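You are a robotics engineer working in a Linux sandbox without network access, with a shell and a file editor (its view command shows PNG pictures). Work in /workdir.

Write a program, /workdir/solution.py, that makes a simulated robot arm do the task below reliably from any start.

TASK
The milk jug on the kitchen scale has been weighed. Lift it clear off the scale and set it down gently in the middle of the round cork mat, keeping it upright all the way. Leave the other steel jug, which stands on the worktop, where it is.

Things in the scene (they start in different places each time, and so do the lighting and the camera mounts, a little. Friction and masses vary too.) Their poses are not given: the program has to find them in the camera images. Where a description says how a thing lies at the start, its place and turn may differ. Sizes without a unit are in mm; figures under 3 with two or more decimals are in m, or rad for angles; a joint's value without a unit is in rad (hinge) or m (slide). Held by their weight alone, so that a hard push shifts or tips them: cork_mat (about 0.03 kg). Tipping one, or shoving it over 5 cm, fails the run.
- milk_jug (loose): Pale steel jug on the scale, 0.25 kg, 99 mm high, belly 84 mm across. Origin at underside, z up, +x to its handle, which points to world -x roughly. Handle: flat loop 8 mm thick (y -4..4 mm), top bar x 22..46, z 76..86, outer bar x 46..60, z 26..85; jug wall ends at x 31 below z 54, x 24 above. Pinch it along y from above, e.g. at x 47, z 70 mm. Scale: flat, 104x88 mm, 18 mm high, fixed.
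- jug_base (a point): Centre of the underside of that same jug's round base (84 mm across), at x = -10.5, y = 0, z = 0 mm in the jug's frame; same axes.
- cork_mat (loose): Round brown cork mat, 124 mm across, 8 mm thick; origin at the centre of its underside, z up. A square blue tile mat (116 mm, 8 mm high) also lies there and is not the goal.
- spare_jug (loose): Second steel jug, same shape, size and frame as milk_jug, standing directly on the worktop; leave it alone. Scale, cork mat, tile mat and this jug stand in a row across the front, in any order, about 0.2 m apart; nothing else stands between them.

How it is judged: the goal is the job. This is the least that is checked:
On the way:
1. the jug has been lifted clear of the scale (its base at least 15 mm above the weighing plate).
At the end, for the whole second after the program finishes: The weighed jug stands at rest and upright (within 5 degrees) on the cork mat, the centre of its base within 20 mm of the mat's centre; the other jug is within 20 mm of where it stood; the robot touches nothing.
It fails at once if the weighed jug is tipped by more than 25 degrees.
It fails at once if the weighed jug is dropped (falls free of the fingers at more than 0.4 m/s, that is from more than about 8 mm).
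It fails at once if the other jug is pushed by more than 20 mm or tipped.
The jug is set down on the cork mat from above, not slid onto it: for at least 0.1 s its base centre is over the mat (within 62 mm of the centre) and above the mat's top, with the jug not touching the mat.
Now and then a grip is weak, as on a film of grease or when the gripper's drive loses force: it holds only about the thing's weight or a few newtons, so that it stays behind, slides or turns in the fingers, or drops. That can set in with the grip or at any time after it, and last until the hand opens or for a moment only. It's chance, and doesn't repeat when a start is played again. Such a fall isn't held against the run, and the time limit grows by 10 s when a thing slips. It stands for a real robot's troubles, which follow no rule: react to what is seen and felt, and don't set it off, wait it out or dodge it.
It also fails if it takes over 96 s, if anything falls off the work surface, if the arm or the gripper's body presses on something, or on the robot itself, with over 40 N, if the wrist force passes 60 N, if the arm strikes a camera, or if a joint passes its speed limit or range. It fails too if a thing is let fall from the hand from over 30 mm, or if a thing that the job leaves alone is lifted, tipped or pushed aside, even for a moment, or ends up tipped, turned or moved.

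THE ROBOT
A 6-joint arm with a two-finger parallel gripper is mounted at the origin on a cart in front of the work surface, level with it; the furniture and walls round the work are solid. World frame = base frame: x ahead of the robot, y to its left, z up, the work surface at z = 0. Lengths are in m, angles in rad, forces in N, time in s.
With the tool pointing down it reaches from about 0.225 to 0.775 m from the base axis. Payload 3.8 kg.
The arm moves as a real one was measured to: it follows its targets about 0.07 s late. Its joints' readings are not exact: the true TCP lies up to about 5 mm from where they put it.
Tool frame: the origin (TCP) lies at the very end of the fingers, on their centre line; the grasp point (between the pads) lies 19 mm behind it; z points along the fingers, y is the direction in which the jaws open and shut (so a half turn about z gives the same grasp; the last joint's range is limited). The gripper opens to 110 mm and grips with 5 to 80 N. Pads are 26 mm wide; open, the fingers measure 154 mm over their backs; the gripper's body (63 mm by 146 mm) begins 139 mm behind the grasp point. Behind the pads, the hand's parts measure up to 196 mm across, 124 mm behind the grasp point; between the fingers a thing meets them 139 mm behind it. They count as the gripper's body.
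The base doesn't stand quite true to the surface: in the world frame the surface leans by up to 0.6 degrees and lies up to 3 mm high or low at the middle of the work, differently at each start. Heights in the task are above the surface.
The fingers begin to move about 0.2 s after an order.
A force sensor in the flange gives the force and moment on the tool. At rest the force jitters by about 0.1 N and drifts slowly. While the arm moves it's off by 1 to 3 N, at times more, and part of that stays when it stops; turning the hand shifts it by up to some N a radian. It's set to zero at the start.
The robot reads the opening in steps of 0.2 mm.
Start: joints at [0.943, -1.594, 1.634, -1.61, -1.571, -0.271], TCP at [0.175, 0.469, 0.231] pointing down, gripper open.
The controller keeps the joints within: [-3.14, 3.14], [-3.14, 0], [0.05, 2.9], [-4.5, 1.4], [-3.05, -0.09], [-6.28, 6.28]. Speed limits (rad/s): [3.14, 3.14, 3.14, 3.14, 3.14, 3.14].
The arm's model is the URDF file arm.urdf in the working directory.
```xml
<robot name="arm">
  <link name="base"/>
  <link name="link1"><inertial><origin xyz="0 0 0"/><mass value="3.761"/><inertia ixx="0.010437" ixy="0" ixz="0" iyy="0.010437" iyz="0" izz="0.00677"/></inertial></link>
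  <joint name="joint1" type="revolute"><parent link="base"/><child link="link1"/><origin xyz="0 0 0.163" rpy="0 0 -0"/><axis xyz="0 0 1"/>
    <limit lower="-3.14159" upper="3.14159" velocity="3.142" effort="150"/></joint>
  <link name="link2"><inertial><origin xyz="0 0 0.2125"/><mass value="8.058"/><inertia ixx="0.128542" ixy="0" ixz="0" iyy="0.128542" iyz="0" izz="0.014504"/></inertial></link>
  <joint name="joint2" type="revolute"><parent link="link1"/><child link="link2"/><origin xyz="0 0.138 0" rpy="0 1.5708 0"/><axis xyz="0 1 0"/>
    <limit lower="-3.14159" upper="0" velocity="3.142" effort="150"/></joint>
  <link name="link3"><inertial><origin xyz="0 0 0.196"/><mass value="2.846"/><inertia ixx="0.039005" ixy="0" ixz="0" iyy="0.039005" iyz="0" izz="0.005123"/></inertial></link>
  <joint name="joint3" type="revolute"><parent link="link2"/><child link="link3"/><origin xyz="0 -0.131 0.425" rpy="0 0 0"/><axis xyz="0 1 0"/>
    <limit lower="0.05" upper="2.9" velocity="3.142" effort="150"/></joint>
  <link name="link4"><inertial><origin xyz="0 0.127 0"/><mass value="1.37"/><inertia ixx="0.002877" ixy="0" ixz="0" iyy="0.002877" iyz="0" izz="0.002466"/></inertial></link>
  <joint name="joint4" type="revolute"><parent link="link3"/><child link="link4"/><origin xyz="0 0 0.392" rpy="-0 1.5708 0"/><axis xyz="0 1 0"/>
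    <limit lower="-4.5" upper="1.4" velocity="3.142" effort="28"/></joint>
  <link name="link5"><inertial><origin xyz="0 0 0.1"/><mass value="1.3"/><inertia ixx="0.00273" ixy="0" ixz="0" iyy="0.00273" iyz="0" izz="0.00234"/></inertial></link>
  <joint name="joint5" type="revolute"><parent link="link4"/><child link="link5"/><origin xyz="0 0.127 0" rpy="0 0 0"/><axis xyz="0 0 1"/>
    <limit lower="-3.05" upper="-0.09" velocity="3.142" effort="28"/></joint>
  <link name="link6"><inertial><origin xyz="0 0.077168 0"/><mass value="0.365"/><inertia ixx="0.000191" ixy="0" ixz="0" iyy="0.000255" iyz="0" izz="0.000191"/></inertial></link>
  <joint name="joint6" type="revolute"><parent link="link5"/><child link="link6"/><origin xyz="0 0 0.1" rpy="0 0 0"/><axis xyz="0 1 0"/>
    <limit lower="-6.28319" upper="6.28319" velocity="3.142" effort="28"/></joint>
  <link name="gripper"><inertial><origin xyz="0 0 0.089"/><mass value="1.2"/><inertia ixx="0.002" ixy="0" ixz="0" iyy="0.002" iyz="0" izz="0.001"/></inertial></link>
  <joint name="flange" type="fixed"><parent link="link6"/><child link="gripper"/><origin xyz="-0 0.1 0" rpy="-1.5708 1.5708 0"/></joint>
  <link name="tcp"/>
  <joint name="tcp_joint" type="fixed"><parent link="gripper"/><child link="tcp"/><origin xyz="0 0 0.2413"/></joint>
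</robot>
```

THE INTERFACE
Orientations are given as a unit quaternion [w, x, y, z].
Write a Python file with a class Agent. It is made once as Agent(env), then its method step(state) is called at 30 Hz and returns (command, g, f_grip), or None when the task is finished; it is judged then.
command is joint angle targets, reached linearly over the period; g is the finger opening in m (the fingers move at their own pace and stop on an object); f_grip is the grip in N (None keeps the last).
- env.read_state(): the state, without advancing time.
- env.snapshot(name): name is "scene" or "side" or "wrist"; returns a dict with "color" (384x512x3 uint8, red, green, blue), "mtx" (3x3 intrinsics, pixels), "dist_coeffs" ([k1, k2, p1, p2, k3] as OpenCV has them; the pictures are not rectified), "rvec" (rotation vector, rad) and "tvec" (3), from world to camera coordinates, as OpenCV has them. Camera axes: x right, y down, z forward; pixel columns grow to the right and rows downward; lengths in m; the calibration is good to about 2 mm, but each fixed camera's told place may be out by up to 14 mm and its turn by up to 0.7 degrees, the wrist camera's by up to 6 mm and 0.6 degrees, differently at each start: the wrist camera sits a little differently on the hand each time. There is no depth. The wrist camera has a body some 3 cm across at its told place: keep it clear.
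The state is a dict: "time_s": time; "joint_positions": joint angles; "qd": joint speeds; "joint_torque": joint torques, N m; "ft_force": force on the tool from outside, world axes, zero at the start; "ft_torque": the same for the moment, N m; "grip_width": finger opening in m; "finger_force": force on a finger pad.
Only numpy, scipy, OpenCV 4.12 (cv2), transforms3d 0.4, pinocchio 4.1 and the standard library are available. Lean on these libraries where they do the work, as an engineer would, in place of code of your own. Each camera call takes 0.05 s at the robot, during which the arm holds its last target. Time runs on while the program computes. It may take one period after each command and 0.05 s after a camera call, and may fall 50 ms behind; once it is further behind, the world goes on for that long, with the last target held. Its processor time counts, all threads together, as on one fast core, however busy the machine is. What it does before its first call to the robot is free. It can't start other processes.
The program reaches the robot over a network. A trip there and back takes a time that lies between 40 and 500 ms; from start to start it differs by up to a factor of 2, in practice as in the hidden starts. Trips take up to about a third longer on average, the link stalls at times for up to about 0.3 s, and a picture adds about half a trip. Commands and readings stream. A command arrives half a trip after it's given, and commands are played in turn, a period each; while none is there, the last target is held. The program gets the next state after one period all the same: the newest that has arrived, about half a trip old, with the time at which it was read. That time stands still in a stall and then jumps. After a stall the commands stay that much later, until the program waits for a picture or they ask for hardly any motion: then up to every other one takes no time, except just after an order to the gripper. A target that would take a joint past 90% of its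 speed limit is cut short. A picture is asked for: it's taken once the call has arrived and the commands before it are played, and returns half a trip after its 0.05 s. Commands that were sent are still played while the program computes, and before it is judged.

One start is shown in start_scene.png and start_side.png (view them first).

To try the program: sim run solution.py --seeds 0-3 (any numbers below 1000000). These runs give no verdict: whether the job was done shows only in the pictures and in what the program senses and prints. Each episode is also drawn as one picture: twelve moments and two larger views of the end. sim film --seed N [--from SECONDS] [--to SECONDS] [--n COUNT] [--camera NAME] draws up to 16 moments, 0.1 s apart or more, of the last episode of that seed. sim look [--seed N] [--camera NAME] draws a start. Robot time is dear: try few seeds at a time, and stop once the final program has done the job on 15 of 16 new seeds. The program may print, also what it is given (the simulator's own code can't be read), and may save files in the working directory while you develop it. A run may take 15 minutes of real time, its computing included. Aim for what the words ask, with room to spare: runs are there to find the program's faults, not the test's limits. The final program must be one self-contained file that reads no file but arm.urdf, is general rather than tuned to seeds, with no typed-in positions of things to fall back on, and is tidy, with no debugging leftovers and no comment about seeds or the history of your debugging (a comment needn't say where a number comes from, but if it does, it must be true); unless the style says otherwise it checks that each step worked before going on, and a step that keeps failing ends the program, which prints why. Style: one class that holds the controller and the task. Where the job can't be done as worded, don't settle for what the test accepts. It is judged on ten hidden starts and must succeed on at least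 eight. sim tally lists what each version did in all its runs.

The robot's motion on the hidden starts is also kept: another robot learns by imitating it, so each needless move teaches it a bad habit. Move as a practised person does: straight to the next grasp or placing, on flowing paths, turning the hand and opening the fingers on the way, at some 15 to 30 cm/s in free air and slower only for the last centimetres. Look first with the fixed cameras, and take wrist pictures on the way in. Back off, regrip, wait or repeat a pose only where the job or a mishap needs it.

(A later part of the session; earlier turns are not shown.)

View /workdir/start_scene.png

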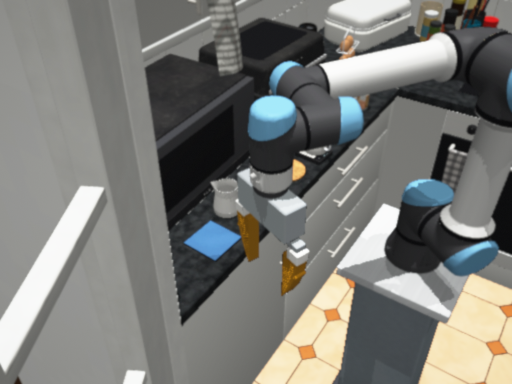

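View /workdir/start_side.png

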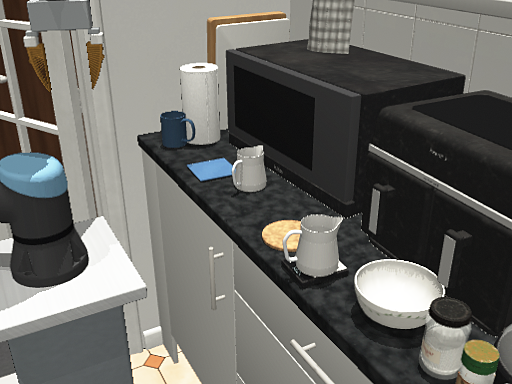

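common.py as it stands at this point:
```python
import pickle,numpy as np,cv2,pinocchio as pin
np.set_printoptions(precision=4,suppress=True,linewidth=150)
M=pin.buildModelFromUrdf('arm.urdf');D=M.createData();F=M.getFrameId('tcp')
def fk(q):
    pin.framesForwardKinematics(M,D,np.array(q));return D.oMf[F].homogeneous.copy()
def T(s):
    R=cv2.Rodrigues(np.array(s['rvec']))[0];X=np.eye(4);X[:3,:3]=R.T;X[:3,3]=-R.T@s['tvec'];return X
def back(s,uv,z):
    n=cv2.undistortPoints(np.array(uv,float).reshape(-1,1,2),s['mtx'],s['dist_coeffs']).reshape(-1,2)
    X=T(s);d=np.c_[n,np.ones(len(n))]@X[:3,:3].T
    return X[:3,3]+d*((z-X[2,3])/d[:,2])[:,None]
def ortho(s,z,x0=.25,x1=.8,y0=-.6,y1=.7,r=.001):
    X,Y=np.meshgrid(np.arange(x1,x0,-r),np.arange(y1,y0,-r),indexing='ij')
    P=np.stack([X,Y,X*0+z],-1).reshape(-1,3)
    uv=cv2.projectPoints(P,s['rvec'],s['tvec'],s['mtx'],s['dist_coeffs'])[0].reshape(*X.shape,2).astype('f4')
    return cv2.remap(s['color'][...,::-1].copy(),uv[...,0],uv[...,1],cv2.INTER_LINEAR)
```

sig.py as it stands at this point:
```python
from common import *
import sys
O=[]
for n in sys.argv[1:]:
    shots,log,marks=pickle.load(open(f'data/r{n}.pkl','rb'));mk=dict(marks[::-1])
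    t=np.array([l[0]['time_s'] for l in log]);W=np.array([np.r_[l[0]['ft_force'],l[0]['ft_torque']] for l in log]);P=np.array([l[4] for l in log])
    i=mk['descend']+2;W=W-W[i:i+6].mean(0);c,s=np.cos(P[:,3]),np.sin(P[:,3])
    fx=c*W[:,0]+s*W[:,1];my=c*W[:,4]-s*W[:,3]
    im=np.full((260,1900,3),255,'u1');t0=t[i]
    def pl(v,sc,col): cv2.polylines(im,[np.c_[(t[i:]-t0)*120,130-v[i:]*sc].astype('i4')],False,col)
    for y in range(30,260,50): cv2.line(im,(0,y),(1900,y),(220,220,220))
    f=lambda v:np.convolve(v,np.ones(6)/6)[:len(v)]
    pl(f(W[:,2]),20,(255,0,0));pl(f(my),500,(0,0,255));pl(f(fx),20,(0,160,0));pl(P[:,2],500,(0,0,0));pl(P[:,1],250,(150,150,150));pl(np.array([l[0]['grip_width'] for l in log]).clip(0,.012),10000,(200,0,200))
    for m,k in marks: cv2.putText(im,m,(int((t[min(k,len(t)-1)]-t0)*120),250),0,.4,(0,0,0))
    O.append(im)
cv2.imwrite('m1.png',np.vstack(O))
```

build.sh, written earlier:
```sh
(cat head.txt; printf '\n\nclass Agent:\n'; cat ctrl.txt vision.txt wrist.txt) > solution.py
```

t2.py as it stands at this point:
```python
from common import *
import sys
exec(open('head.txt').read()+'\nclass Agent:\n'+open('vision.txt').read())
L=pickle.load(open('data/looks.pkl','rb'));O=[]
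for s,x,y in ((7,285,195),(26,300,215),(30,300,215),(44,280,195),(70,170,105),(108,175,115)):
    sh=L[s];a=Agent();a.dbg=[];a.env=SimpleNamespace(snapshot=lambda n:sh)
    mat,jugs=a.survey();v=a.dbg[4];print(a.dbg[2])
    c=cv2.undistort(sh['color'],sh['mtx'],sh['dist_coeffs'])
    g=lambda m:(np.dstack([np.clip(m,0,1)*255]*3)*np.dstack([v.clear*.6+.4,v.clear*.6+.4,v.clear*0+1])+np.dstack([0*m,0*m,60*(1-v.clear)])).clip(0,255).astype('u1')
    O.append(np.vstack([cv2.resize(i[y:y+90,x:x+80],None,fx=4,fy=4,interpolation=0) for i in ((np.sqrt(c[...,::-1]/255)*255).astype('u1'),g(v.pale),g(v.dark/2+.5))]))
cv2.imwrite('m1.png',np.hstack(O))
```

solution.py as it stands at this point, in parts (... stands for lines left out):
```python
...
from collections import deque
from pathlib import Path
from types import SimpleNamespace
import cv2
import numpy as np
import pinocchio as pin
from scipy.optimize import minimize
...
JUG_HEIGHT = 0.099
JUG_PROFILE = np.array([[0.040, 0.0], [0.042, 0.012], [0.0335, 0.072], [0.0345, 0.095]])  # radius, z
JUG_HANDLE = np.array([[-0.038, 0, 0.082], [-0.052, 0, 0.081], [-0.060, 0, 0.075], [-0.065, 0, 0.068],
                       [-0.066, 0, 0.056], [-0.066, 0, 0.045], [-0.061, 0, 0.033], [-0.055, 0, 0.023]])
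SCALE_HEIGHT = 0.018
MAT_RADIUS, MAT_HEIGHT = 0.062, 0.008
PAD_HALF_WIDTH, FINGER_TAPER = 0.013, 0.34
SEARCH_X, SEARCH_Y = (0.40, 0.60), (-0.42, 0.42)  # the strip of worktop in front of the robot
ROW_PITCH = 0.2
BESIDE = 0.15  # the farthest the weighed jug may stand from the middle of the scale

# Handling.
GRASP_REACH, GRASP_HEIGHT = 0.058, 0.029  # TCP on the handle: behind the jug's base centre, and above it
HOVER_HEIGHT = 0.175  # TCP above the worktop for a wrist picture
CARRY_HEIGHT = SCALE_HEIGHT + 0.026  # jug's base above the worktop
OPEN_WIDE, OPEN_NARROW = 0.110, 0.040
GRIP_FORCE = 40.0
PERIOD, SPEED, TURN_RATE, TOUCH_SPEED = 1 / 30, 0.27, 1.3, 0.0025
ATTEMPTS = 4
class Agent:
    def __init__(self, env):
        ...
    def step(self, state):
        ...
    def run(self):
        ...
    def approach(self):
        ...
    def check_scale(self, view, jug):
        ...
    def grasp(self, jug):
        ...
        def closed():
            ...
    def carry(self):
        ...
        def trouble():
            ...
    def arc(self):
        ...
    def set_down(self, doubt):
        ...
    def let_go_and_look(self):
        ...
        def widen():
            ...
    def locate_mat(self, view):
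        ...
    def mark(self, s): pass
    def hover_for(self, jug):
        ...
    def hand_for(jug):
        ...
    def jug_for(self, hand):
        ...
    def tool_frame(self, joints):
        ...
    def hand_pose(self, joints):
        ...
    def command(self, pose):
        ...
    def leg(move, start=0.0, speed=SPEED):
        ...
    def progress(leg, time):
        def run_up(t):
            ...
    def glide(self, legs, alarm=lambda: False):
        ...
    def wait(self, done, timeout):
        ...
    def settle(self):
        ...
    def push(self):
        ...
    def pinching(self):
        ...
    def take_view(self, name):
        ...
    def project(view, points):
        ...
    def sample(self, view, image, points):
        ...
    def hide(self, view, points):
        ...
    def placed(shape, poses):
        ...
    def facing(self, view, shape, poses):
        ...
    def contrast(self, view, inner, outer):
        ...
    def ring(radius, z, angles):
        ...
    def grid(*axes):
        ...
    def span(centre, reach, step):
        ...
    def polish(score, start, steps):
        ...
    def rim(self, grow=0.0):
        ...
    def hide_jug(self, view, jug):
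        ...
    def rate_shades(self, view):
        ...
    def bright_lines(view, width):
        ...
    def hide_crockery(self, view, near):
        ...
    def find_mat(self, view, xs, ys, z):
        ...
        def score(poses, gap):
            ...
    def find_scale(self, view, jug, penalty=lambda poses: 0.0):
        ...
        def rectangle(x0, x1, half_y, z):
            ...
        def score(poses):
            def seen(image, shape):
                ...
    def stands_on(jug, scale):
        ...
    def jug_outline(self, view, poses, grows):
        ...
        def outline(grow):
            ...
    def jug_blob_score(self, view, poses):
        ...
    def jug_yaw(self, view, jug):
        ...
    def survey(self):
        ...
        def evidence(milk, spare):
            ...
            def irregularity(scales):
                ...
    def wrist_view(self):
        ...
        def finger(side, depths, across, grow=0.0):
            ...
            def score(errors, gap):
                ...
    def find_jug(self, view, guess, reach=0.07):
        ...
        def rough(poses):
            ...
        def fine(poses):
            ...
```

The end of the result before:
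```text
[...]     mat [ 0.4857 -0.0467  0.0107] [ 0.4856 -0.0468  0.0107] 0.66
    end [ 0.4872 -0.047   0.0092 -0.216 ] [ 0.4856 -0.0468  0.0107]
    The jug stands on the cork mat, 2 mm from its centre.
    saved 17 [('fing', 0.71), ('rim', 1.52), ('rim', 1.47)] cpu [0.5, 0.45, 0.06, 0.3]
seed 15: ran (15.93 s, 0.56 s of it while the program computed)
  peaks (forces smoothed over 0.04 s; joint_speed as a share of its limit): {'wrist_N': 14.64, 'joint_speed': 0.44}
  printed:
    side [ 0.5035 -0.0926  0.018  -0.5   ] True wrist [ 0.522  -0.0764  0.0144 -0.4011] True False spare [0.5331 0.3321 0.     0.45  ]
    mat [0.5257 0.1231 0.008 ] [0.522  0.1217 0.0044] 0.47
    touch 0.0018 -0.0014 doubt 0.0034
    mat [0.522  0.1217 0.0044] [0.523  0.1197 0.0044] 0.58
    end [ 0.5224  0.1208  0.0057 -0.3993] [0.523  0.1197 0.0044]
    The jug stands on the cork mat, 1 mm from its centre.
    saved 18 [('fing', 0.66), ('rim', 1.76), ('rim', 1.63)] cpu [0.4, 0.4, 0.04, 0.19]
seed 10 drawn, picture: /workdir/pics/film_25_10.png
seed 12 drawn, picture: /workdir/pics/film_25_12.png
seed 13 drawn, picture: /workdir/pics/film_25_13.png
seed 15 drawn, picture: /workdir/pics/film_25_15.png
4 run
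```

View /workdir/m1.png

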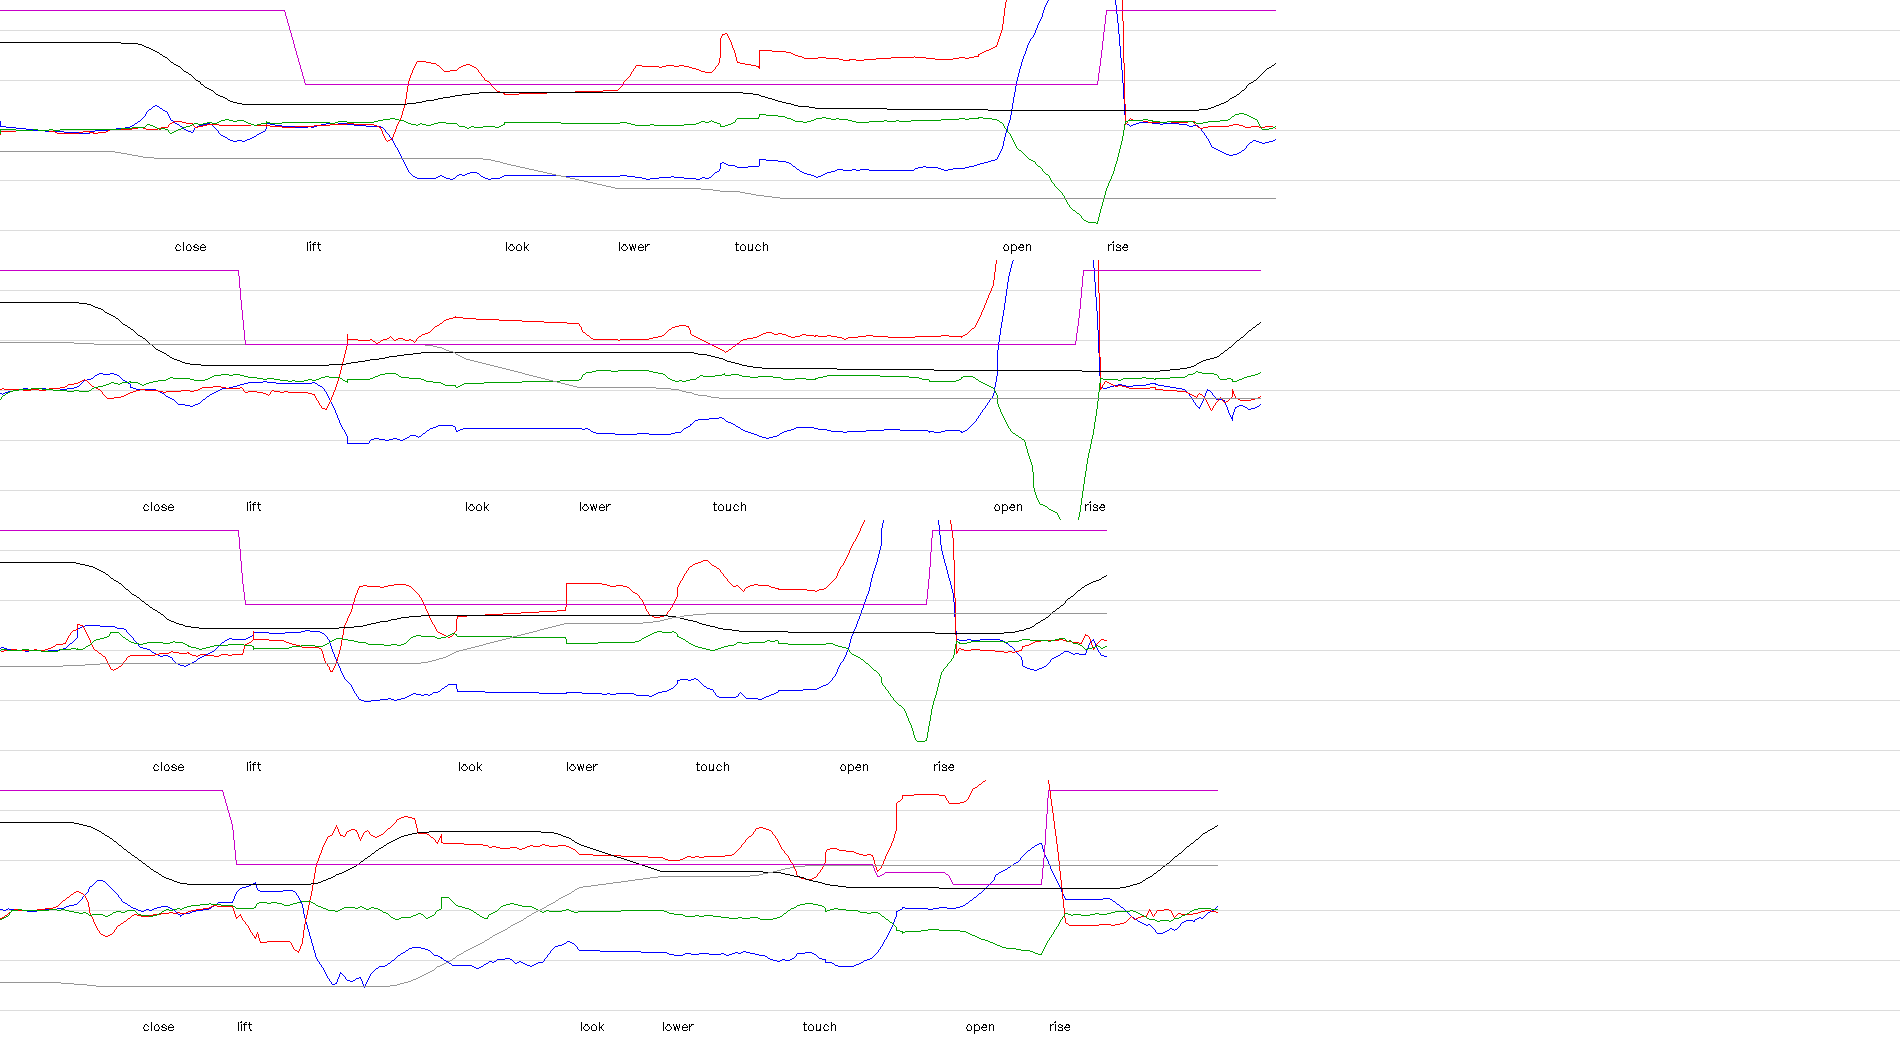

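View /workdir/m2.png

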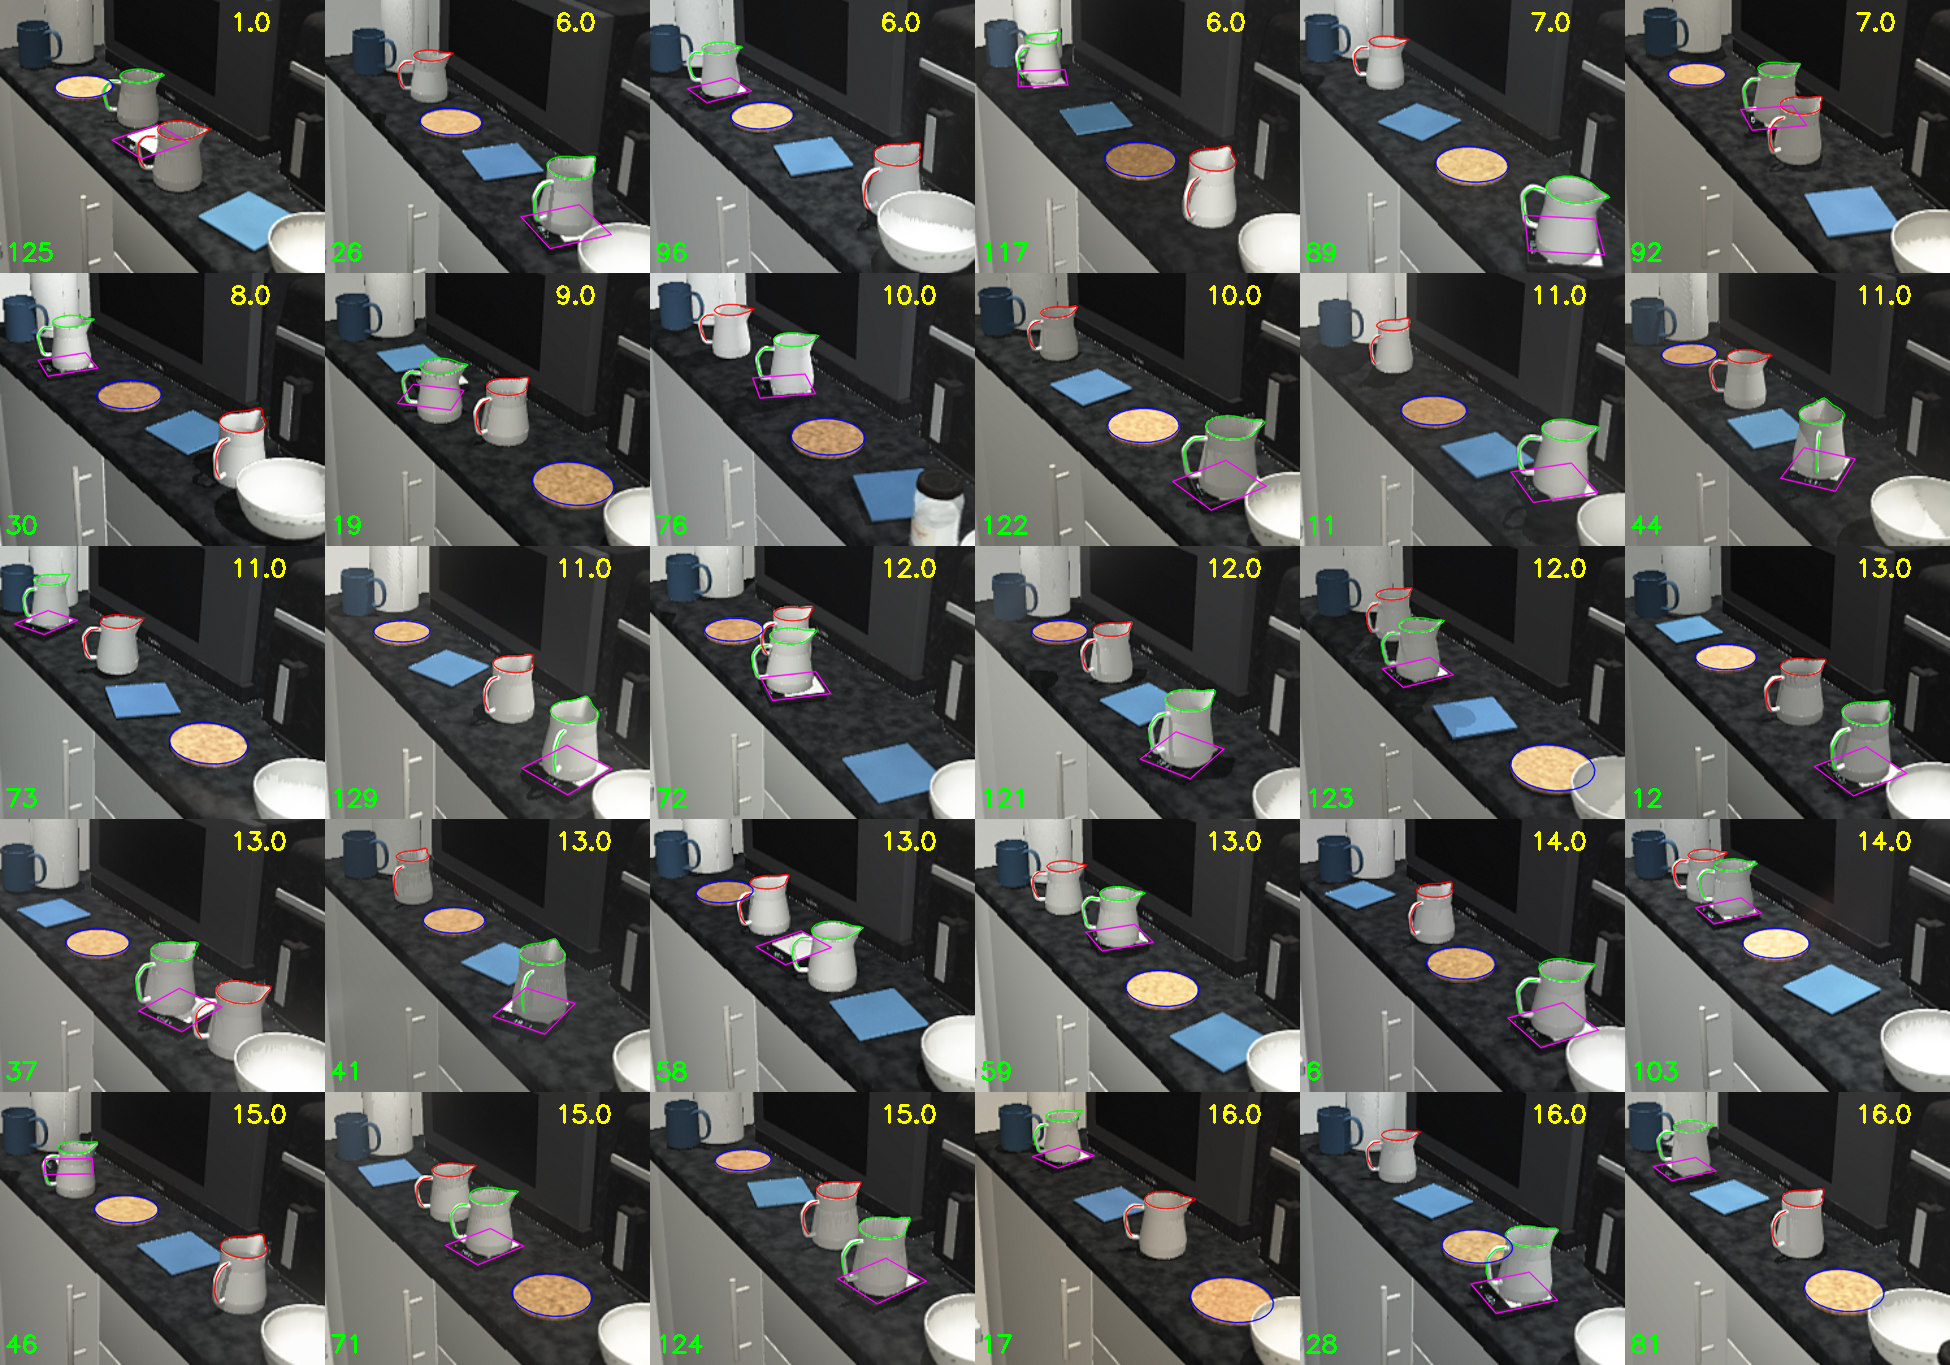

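```bash
cd /workdir; grep -E '^(125|58) ' side.log; OMP_NUM_THREADS=1 python - <<'E'
from common import *
from solution import *
sh=pickle.load(open('data/looks.pkl','rb'))[125]
a=Agent(SimpleNamespace(snapshot=lambda n:sh));print(a.survey(),a.dbg[2])
E
sed -i 's/= 0.058, 0.029 /= 0.058, 0.046 /' head.txt; sh build.sh; cat solution.py devtail.txt > dev.py;  sim run dev.py --seeds 10,12,16,17; python sig.py 20 21 22 23
```

View /workdir/m1.png

```text
58 t0.37 mat 0.88 [0.51 0.31] jug 2.91 2.79 [ 0.5  -0.13 -0.55] [0.51 0.11 0.1 ] sc [26. 39.] [0.11 0.13]
125 t0.41 mat 0.87 [0.5  0.28] jug 2.02 2.09 [ 0.52  0.09 -0.6 ] [ 0.47 -0.14 -0.6 ] sc [19. 18.] [0.12 0.12]
(array([0.4977, 0.2806, 0.008 ]), array([ 0.5234,  0.09  ,  0.    , -0.6   ]), array([ 0.4675, -0.1424,  0.    , -0.6   ]), np.False_) [(array([ 0.4828, -0.0254,  0.018 ,  0.1327]), np.float64(18.95884731502241)), (array([ 0.4883, -0.0283,  0.018 ,  0.2434]), np.float64(17.825413347607903))]
seed 10: ran (18.12 s, 0.87 s of it while the program computed)
  peaks (forces smoothed over 0.04 s; joint_speed as a share of its limit): {'wrist_N': 15.42, 'joint_speed': 0.48}
  printed:
    side [ 0.5443 -0.0874  0.018  -0.05  ] True wrist [ 0.5459 -0.1123  0.0211  0.0365] True False spare [0.53   0.3401 0.     0.5   ]
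    mat [ 0.5162 -0.2722  0.008 ] [ 0.5178 -0.2696  0.0111] 0.45
    touch -0.0003 -0.0014 doubt 0.0031
    mat [ 0.5178 -0.2696  0.0111] [ 0.5175 -0.2717  0.0111] 0.66
    end [ 0.5184 -0.2705  0.0097  0.0429] [ 0.5175 -0.2717  0.0111]
    The jug stands on the cork mat, 1 mm from its centre.
    saved 20 [('fing', 0.71), ('rim', 1.55), ('rim', 1.35)] cpu [0.67, 0.23, 0.06, 0.5]
seed 12: ran (19.97 s, 0.88 s of it while the program computed)
  peaks (forces smoothed over 0.04 s; joint_speed as a share of its limit): {'wrist_N': 12.86, 'joint_speed': 0.51}
  printed:
    scale [ 0.4999 -0.2945  0.018  -0.2373] 10
    side [ 0.4873 -0.2801  0.018   0.2   ] False wrist [ 0.4986 -0.2949  0.0212  0.2025] True False spare [ 0.5174 -0.0817  0.      0.    ]
    mat [0.5017 0.1839 0.008 ] [0.5095 0.1899 0.0112] 0.29
    touch -0.0022 -0.0012 doubt 0.0054
    mat [0.5095 0.1899 0.0112] [0.5096 0.1896 0.0112] 0.61
    end [0.5109 0.1893 0.0082 0.2128] [0.5096 0.1896 0.0112]
    The jug stands on the cork mat, 1 mm from its centre.
    saved 21 [('fing', 0.74), ('rim', 1.8), ('rim', 0.32), ('rim', 1.66)] cpu [0.55, 0.65, 0.04, 0.3]
seed 16: ran (20.01 s, 0.82 s of it while the program computed)
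  peaks (forces smoothed over 0.04 s; joint_speed as a share of its limit): {'wrist_N': 12.2, 'joint_speed': 0.47}
  printed:
    side [ 0.4729 -0.2067  0.018  -0.35  ] True wrist [ 0.4659 -0.2118  0.0214 -0.2858] True False spare [ 0.5258 -0.0792  0.      0.55  ]
    mat [0.514  0.3613 0.008 ] [0.5172 0.3661 0.0114] 0.43
    touch -0.0018 -0.0014 doubt 0.006
    mat [0.5172 0.3661 0.0114] [0.5184 0.3669 0.0114] 0.6
    end [ 0.5171  0.3662  0.0097 -0.2937] [0.5184 0.3669 0.0114]
    The jug stands on the cork mat, 2 mm from its centre.
    saved 22 [('fing', 0.7), ('rim', 1.81), ('rim', 1.67)] cpu [0.89, 0.21, 0.03, 0.31]
seed 17: ran (20.53 s, 0.87 s of it while the program computed)
  peaks (forces smoothed over 0.04 s; joint_speed as a share of its limit): {'wrist_N': 11.27, 'joint_speed': 0.53}
  printed:
    scale [0.5275 0.3751 0.018  0.1238] 12
    side [0.5082 0.3528 0.018  0.05  ] False wrist [0.5248 0.3655 0.0229 0.0874] True False spare [ 0.5146 -0.0796  0.     -0.65  ]
    mat [ 0.5163 -0.2759  0.008 ] [ 0.5156 -0.2813  0.0129] 0.44
    touch -0.0053 -0.0011 doubt 0.0065
    mat [ 0.5156 -0.2813  0.0129] [ 0.5161 -0.2819  0.0129] 0.67
    end [ 0.5161 -0.2817  0.0071  0.0838] [ 0.5161 -0.2819  0.0129]
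    The jug stands on the cork mat, 0 mm from its centre.
    saved 23 [('fing', 0.68), ('rim', 1.87), ('rim', 1.77)] cpu [0.47, 0.89, 0.05, 0.3]
seed 10 drawn, picture: /workdir/pics/film_29_10.png
seed 12 drawn, picture: /workdir/pics/film_29_12.png
seed 16 drawn, picture: /workdir/pics/film_29_16.png
seed 17 drawn, picture: /workdir/pics/film_29_17.png
4 run
```

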